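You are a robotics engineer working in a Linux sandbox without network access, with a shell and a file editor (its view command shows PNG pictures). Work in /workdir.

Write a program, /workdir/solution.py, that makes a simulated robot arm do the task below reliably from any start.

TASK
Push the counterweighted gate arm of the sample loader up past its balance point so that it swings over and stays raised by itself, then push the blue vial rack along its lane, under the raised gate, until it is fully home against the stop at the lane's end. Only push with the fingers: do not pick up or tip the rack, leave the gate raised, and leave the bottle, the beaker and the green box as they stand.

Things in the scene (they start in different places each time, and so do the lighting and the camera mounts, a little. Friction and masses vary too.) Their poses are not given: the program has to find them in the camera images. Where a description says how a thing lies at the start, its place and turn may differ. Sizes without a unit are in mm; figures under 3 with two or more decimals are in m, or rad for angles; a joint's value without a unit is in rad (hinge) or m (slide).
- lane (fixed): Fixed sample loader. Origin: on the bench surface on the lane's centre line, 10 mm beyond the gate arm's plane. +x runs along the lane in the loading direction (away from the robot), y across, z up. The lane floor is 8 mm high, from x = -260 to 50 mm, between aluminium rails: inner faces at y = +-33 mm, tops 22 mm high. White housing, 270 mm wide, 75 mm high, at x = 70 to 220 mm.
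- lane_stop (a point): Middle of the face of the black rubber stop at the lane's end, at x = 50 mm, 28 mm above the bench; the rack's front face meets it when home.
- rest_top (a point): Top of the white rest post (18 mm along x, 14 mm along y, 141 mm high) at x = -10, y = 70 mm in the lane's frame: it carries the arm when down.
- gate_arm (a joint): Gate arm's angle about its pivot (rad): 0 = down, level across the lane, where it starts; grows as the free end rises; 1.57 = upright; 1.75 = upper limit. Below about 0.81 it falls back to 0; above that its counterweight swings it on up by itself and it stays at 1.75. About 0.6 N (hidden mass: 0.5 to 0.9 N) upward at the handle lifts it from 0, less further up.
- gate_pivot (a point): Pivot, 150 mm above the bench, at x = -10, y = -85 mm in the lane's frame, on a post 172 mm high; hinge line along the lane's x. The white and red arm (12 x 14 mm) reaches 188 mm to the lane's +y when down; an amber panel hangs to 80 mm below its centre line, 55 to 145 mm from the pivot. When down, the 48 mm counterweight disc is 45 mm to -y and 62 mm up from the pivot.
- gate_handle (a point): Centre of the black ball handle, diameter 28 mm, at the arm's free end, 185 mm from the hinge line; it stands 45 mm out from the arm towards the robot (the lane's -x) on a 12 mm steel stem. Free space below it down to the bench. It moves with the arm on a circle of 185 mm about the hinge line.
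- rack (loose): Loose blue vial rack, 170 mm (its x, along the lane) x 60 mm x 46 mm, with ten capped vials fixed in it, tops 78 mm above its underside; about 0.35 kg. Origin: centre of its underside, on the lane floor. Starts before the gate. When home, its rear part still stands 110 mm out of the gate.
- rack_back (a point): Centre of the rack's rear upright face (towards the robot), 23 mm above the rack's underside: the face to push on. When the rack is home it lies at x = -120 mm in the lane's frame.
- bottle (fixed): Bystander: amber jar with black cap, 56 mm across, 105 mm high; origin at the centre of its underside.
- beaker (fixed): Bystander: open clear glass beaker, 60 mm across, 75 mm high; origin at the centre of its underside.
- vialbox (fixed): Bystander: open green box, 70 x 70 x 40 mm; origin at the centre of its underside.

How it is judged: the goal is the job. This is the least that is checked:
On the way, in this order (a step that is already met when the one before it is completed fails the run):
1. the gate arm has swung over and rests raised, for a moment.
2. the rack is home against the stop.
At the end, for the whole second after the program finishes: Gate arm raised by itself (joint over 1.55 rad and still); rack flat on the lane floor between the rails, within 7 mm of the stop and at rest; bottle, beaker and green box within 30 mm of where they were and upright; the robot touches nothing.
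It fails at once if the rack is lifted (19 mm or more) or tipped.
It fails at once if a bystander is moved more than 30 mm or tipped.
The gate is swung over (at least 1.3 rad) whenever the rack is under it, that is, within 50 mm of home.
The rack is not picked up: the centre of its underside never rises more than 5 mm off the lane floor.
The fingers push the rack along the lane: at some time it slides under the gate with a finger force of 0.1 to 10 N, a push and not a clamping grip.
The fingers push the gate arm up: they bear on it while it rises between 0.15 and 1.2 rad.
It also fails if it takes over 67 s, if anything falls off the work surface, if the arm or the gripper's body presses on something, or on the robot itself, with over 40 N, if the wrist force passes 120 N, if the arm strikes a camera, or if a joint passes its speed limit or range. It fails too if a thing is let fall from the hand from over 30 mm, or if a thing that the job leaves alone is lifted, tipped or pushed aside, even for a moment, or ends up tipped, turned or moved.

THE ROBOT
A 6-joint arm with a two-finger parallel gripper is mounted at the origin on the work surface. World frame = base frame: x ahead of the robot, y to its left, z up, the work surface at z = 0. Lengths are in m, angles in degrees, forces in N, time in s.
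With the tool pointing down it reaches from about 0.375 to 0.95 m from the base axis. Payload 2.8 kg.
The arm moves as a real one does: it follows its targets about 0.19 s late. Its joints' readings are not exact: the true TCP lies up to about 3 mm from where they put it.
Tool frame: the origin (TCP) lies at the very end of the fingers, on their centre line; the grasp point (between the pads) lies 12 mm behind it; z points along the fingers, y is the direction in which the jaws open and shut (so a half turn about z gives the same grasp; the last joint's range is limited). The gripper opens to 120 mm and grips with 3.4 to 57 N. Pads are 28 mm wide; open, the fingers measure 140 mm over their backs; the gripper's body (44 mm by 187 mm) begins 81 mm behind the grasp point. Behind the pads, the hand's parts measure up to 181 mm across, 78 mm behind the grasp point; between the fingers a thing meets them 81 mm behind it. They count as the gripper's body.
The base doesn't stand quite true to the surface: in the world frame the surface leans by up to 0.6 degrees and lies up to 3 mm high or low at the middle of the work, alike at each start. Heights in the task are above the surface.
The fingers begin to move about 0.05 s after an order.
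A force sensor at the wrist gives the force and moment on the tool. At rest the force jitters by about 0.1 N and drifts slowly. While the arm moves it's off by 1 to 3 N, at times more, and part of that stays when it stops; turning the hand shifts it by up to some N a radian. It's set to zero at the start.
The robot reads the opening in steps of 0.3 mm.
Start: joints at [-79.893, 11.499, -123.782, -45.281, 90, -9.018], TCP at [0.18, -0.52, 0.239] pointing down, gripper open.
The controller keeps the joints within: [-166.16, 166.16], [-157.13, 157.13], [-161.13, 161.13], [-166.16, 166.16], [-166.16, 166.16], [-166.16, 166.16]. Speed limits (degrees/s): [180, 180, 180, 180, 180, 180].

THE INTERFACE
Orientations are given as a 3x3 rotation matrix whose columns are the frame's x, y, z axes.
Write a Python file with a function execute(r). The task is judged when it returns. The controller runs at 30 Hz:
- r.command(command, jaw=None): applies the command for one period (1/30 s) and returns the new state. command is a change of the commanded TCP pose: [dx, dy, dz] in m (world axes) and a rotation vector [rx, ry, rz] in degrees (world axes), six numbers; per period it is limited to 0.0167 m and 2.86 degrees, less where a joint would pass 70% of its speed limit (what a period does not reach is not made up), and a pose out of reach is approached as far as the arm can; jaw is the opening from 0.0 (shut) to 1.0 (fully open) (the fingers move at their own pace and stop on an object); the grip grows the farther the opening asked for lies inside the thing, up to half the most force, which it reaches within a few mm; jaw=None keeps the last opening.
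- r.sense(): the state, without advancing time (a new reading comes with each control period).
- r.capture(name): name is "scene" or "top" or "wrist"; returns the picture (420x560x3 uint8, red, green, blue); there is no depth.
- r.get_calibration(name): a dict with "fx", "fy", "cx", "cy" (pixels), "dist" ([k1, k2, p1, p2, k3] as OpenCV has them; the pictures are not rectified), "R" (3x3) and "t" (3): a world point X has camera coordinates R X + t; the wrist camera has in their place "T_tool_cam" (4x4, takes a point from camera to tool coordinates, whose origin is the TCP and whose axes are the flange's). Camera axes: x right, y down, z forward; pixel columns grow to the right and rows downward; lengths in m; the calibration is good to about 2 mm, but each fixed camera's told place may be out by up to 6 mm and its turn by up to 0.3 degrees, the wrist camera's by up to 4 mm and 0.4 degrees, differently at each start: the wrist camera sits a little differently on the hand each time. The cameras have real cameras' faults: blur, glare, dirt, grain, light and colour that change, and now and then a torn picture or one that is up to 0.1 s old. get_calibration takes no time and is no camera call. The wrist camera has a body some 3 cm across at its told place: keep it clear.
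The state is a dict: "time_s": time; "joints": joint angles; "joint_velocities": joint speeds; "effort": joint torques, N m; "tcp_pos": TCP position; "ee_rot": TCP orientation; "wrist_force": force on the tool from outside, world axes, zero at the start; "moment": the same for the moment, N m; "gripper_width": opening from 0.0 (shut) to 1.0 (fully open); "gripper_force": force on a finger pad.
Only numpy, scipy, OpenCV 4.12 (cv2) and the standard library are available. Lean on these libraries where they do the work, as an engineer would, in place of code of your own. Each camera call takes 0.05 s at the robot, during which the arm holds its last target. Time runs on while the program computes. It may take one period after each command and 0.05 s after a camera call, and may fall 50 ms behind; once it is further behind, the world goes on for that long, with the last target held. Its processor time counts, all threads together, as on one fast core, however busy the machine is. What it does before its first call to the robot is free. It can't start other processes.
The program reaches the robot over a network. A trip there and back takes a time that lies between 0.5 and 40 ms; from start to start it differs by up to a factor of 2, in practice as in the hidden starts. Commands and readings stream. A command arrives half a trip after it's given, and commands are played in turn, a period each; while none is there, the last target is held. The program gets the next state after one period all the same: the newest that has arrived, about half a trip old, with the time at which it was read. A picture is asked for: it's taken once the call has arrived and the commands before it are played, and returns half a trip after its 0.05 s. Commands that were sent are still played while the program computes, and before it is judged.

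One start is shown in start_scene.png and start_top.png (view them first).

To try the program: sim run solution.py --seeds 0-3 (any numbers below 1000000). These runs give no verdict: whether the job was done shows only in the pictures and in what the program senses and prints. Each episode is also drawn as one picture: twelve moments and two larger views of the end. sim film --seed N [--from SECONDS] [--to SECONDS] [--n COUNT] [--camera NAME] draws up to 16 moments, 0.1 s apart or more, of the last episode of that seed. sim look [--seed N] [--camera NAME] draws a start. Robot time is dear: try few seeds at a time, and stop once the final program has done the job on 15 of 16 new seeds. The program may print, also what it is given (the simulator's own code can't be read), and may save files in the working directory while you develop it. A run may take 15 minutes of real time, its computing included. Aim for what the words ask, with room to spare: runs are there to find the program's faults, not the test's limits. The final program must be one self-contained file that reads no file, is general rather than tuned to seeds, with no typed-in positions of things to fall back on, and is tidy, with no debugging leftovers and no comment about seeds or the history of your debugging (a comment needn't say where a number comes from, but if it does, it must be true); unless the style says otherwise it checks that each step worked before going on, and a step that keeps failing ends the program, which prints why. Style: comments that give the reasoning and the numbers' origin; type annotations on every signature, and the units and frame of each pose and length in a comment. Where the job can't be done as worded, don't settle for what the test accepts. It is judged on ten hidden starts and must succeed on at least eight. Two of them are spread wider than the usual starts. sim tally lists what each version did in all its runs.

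View /workdir/start_scene.png

View /workdir/start_top.png

```bash
cd /workdir; ls -la; sim --help; sim run --help; sim look --help; sim film --help; nproc; python3 -V
```

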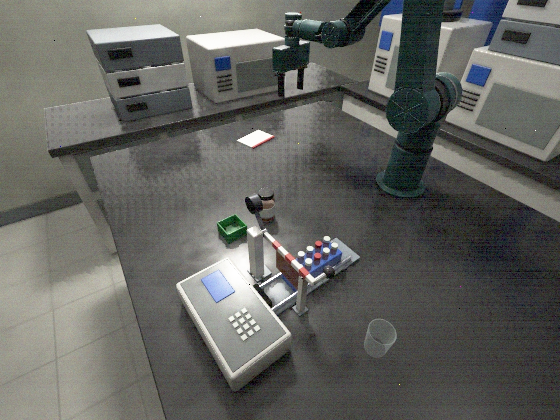

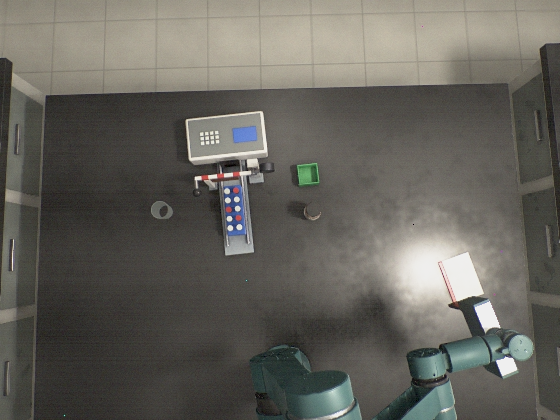

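```text
total 828
drwxr-xr-x  3 agent agent   4096 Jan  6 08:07 .
drwxr-xr-x 23 root  root    4096 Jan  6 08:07 ..
drwxr-xr-x  2 agent agent   4096 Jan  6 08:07 pics
-rw-r--r--  1 agent agent 463240 Jan  1  1970 start_scene.png
-rw-r--r--  1 agent agent 367928 Jan  1  1970 start_top.png
usage: sim [-h] {run,look,film,tally} ...

positional arguments:
  {run,look,film,tally}

options:
  -h, --help            show this help message and exit
usage: sim run [-h] [--seeds SEEDS] [--film] program

positional arguments:
  program

options:
  -h, --help     show this help message and exit
  --seeds SEEDS
  --film
usage: sim look [-h] [--seed SEED] [--camera CAMERA]

options:
  -h, --help       show this help message and exit
  --seed SEED
  --camera CAMERA
usage: sim film [-h] [--seed SEED] [--from START] [--to STOP] [--n N]
                [--camera CAMERA]

options:
  -h, --help       show this help message and exit
  --seed SEED
  --from START
  --to STOP
  --n N
  --camera CAMERA
4
Python 3.13.15
```

```bash
cd /workdir; for s in 1 2 3 4 5 6; do sim look --seed $s --camera top; done; sim look --seed 1 --camera wrist; sim look --seed 1; ls pics; sim tally
```

```text
picture: /workdir/pics/look_1.png
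picture: /workdir/pics/look_2.png
picture: /workdir/pics/look_3.png
picture: /workdir/pics/look_4.png
picture: /workdir/pics/look_5.png
picture: /workdir/pics/look_6.png
picture: /workdir/pics/look_7.png
picture: /workdir/pics/look_8.png
look_1.png
look_2.png
look_3.png
look_4.png
look_5.png
look_6.png
look_7.png
look_8.png
no runs yet
```

```bash
cd /workdir; python3 -c "
import cv2,numpy as np
I=[cv2.imread(f'pics/look_{i}.png') for i in range(1,9)]
print([i.shape for i in I])
cv2.imwrite('m.png',np.vstack([np.hstack(I[0:3]),np.hstack(I[3:6]),np.hstack([I[6],I[7],I[7]*0])]))"
```

View /workdir/m.png

```text
[(420, 560, 3), (420, 560, 3), (420, 560, 3), (420, 560, 3), (420, 560, 3), (420, 560, 3), (420, 560, 3), (420, 560, 3)]
```

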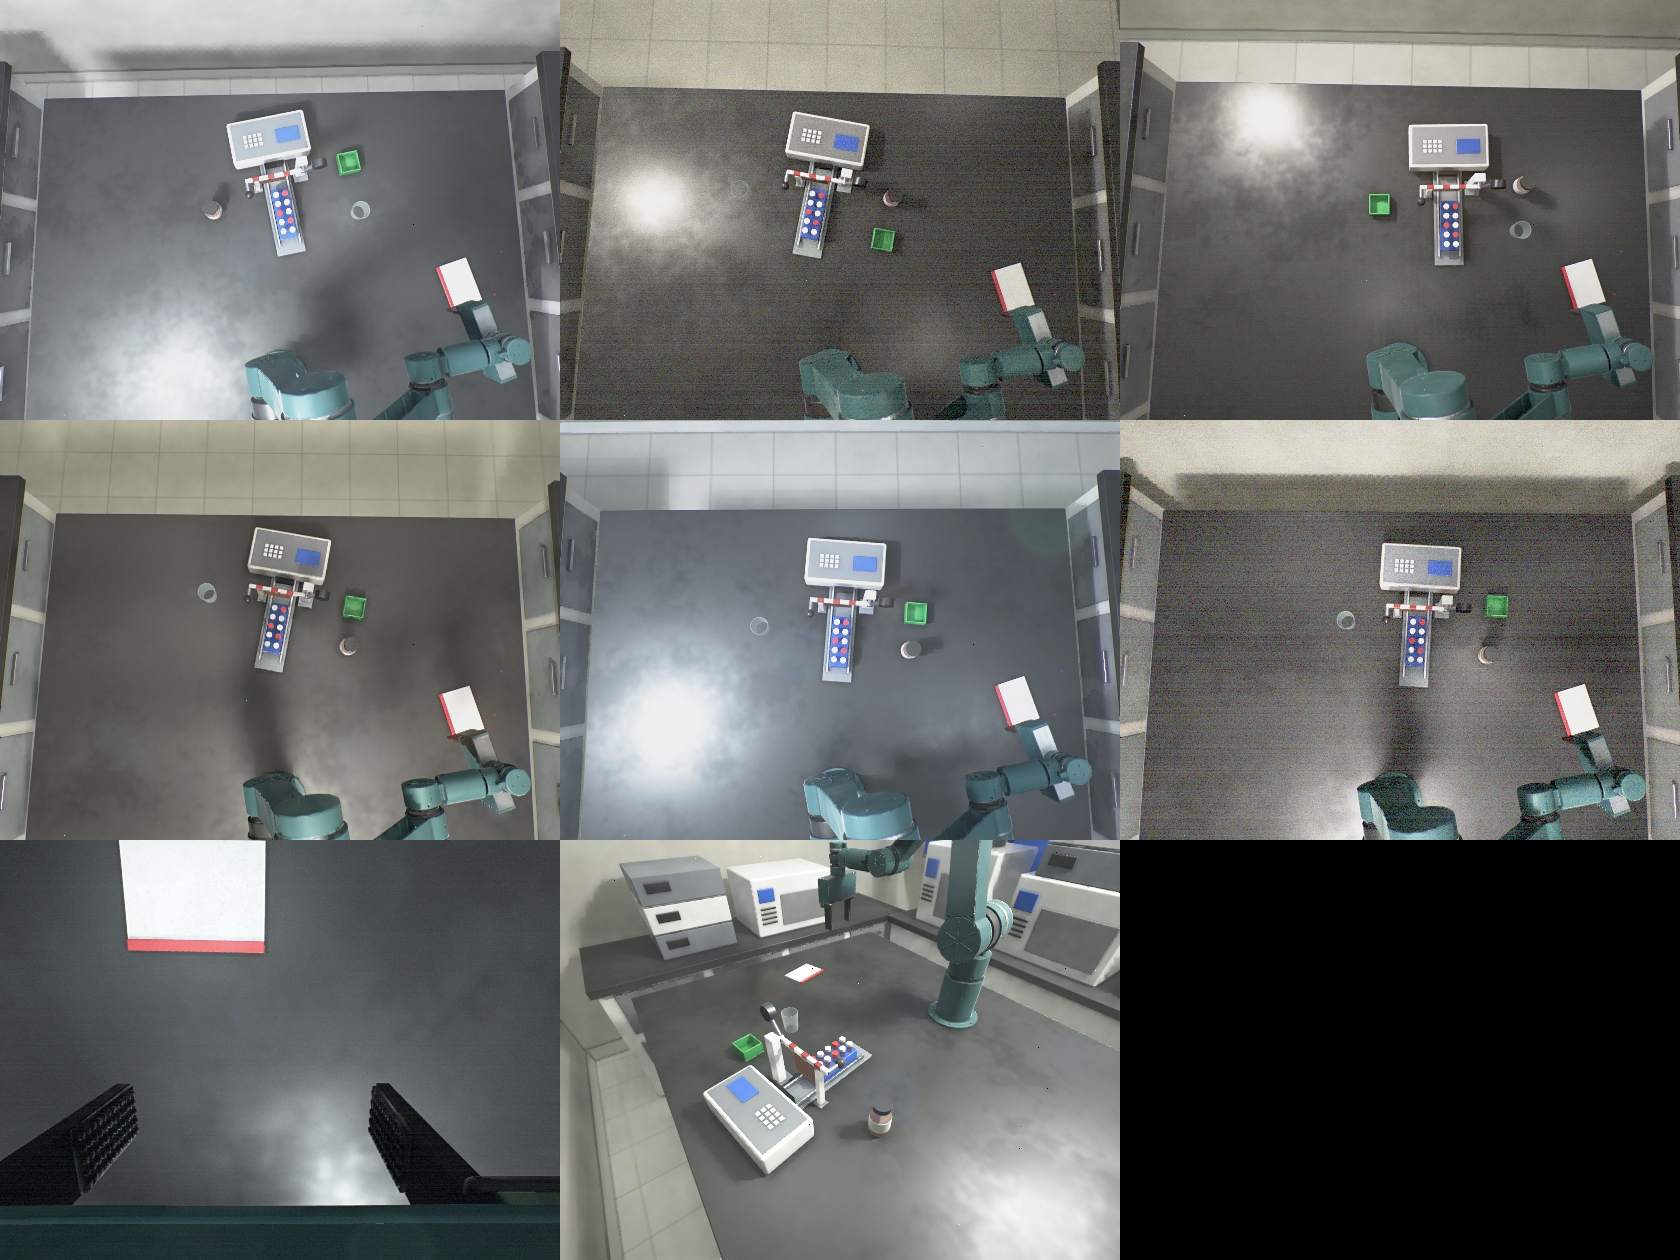

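```bash
cd /workdir; mkdir -p data; cat > survey.py <<'E'
import numpy as np, pickle, time, cv2
from scipy.spatial.transform import Rotation as Ro
def execute(r):
    np.set_printoptions(precision=4,suppress=True)
    s=r.sense(); print(s)
    cal={n:r.get_calibration(n) for n in('top','scene','wrist')}; print(cal)
    D=dict(cal=cal,shots=[],log=[])
    P=[np.array(s['tcp_pos']),np.array(s['ee_rot'])]
    def shot(n):
        D['shots'].append((n,r.capture(n),r.sense()))
    def go(p,R,jaw=None,v=.3,w=60):
        p=np.array(p);rv=Ro.from_matrix(R@P[1].T).as_rotvec(degrees=True);d=p-P[0]
        n=int(30*1.5*max(np.linalg.norm(d)/v,np.linalg.norm(rv)/w,.2))
        u=np.linspace(0,1,n+1);u=np.diff(u*u*(3-2*u))
        for k in u: D['log'].append(r.command(np.r_[d*k,rv*k],jaw))
        for k in range(14): D['log'].append(r.command(np.zeros(6)))
        P[:]=p,R; s=r.sense();print(s['time_s'],p,np.array(s['tcp_pos']),np.array(s['joints']),np.array(s['wrist_force']))
    for n in('top','top','top','scene','wrist'):shot(n)
    T=np.array(cal['wrist']['T_tool_cam'])
    # down, camera on +x side
    sg=np.sign(T[0,3])
    R0=np.array([[sg,0,0],[0,-sg,0],[0,0,-1.]])
    go([.45,-.3,.36],R0,0.)
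    shot('wrist')
    go([.52,0,.33],R0);shot('wrist');shot('top');shot('scene')
    go([.60,0,.30],R0);shot('wrist')
    R1=Ro.from_euler('z',-90,degrees=True).as_matrix()@R0
    go([.60,.08,.30],R1);shot('wrist')
    R2=Ro.from_euler('x',-45,degrees=True).as_matrix()@R1
    go([.60,.16,.28],R2);shot('wrist');shot('scene');shot('top')
    pickle.dump(D,open(f'data/s_{int(cal["top"]["t"][0]*1e6)}.pkl','wb'))
E
sim run survey.py --seeds 1-2; ls data
```

```text
seed 1: ran (11.84 s)
  peaks (forces smoothed over 0.04 s; joint_speed as a share of its limit): {'wrist_N': 1.66, 'joint_speed': 0.36}
  printed:
    {'time_s': 0.0, 'joints': array([ -79.8956,   11.7884, -124.1682,  -45.006 ,   89.999 ,   -9.0176]), 'joint_velocities': array([-0.1027,  0.8323, -1.3089,  0.9465,  0.0963,  0.1141]), 'effort': array([  0.0964, -23.1218,  15.1062,  -3.8159,   0.0446,   0.0315]), 'tcp_pos': array([ 0.1793, -0.5147,  0.2318]), 'ee_rot': array([[ 0.3276, -0.9448, -0.0029],
           [-0.9447, -0.3276,  0.0163],
           [-0.0164, -0.0026, -0.9999]]), 'wrist_force': array([0., 0., 0.]), 'moment': array([0.0059, 0.0039, 0.0022]), 'gripper_force': 0.0, 'gripper_width': 1.0001332445036641}
    {'top': {'fx': 405.74333333333334, 'fy': 405.88916666666665, 'cx': 281.18, 'cy': 209.58166666666665, 'dist': array([ 0.0087, -0.0566, -0.0003,  0.0001,  0.0376]), 'R': array([[-0.02  , -0.9998,  0.0014],
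           [-0.991 ,  0.0197, -0.1322],
           [ 0.1321, -0.004 , -0.9912]]), 't': array([0.0058, 0.5577, 1.3511])}, 'scene': {'fx': 294.62222222222226, 'fy': 294.62222222222226, 'cx': 279.5, 'cy': 209.5, 'dist': array([ 0.003 , -0.0001,  0.    ,  0.    ,  0.    ]), 'R': array([[-0.8151,  0.5794,  0.0044],
           [ 0.3874,  0.5506, -0.7394],
           [-0.4308, -0.601 , -0.6732]]), 't': array([ 0.4372, -0.1421,  1.1455])}, 'wrist': {'fx': 338.4325, 'fy': 338.0125, 'cx': 282.92125000000004, 'cy': 212.86875, 'dist': array([-0.0549,  0.065 ,  0.0004,  0.0004, -0.0209]), 'T_tool_cam': array([[-0.0002, -0.9681, -0.2507,  0.0691],
           [ 1.    , -0.0005,  0.0013,  0.0139],
           [-0.0013, -0.2507,  0.9681, -0.1632],
           [ 0.    ,  0.    ,  0.    ,  1.    ]])}}
    2.6833 [ 0.45 -0.3   0.36] [ 0.4504 -0.3051  0.3666] [ -43.4681   -0.7749 -113.9483  -23.9447   90.5233  -43.4144] [0.3306 0.2181 0.6862]
    4.7667 [0.52 0.   0.33] [ 0.5204 -0.0052  0.3366] [ -10.1261   -2.0624 -120.4603  -29.3046   90.0458  -10.1079] [0.2801 0.4881 0.4981]
    5.875 [0.6 0.  0.3] [ 0.6005 -0.005   0.3072] [  -8.7252   10.8318 -111.5974  -33.4137   89.9865   -8.7318] [0.0769 0.1287 0.5774]
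    8.65 [0.6  0.08 0.3 ] [0.6013 0.075  0.3071] [  -0.6959   11.8413 -109.6966  -31.4904   89.064    89.286 ] [-0.1695 -0.2206  0.5133]
    10.3 [0.6  0.16 0.28] [0.6009 0.1548 0.2867] [ 21.2965  24.5222 -95.8759  -9.6734  48.126  119.4001] [ 0.2551 -0.1234  0.8394]
seed 2: ran (11.79 s)
  peaks (forces smoothed over 0.04 s; joint_speed as a share of its limit): {'wrist_N': 1.66, 'joint_speed': 0.36}
  printed:
    {'time_s': 0.0, 'joints': array([ -79.8934,   11.7885, -124.1672,  -45.0046,   89.9973,   -9.0163]), 'joint_velocities': array([-0.1198,  0.7471, -1.1055,  1.0015,  0.0302, -0.1054]), 'effort': array([  0.0891, -23.1518,  15.088 ,  -3.8217,   0.01  ,  -0.0248]), 'tcp_pos': array([ 0.1793, -0.5147,  0.2318]), 'ee_rot': array([[ 0.3276, -0.9448, -0.003 ],
           [-0.9447, -0.3276,  0.0163],
           [-0.0164, -0.0026, -0.9999]]), 'wrist_force': array([0., 0., 0.]), 'moment': array([-0.0001,  0.0009,  0.0006]), 'gripper_force': 0.0, 'gripper_width': 1.0001332445036641}
    {'top': {'fx': 405.74333333333334, 'fy': 405.88916666666665, 'cx': 281.18, 'cy': 209.58166666666665, 'dist': array([ 0.0087, -0.0566, -0.0003,  0.0001,  0.0376]), 'R': array([[ 0.0146, -0.9995,  0.029 ],
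           [-0.9916, -0.0182, -0.1282],
           [ 0.1287, -0.0269, -0.9913]]), 't': array([-0.0296,  0.5646,  1.3567])}, 'scene': {'fx': 294.62222222222226, 'fy': 294.62222222222226, 'cx': 279.5, 'cy': 209.5, 'dist': array([ 0.003 , -0.0001,  0.    ,  0.    ,  0.    ]), 'R': array([[-0.8254,  0.5642, -0.0205],
           [ 0.3872,  0.5394, -0.7477],
           [-0.4108, -0.6251, -0.6637]]), 't': array([ 0.4695, -0.1342,  1.1735])}, 'wrist': {'fx': 338.4325, 'fy': 338.0125, 'cx': 282.92125000000004, 'cy': 212.86875, 'dist': array([-0.0549,  0.065 ,  0.0004,  0.0004, -0.0209]), 'T_tool_cam': array([[-0.0002, -0.9681, -0.2507,  0.0691],
           [ 1.    , -0.0005,  0.0013,  0.0139],
           [-0.0013, -0.2507,  0.9681, -0.1632],
           [ 0.    ,  0.    ,  0.    ,  1.    ]])}}
    2.6583 [ 0.45 -0.3   0.36] [ 0.4504 -0.3051  0.3666] [ -43.4696   -0.7727 -113.9468  -23.9431   90.5261  -43.4207] [-0.181  -0.0298  0.1429]
    4.7417 [0.52 0.   0.33] [ 0.5204 -0.0052  0.3365] [ -10.1276   -2.0618 -120.4628  -29.3053   90.0486  -10.1064] [ 0.1184 -0.264   0.6538]
    5.8333 [0.6 0.  0.3] [ 0.6005 -0.005   0.3072] [  -8.7268   10.8321 -111.6031  -33.4171   89.9867   -8.7314] [ 0.0583 -0.0995  0.8005]
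    8.6083 [0.6  0.08 0.3 ] [0.6013 0.075  0.307 ] [  -0.6952   11.8421 -109.7008  -31.4943   89.0664   89.2887] [ 0.1978 -0.6773  0.2076]
    10.2583 [0.6  0.16 0.28] [0.6009 0.1548 0.2867] [ 21.296   24.5211 -95.8779  -9.6758  48.1228 119.4009] [ 0.0811 -0.6499  0.6569]
seed 1 drawn, picture: /workdir/pics/film_2_1.png
seed 2 drawn, picture: /workdir/pics/film_2_2.png
2 run
s_-29613.pkl
s_5794.pkl
```

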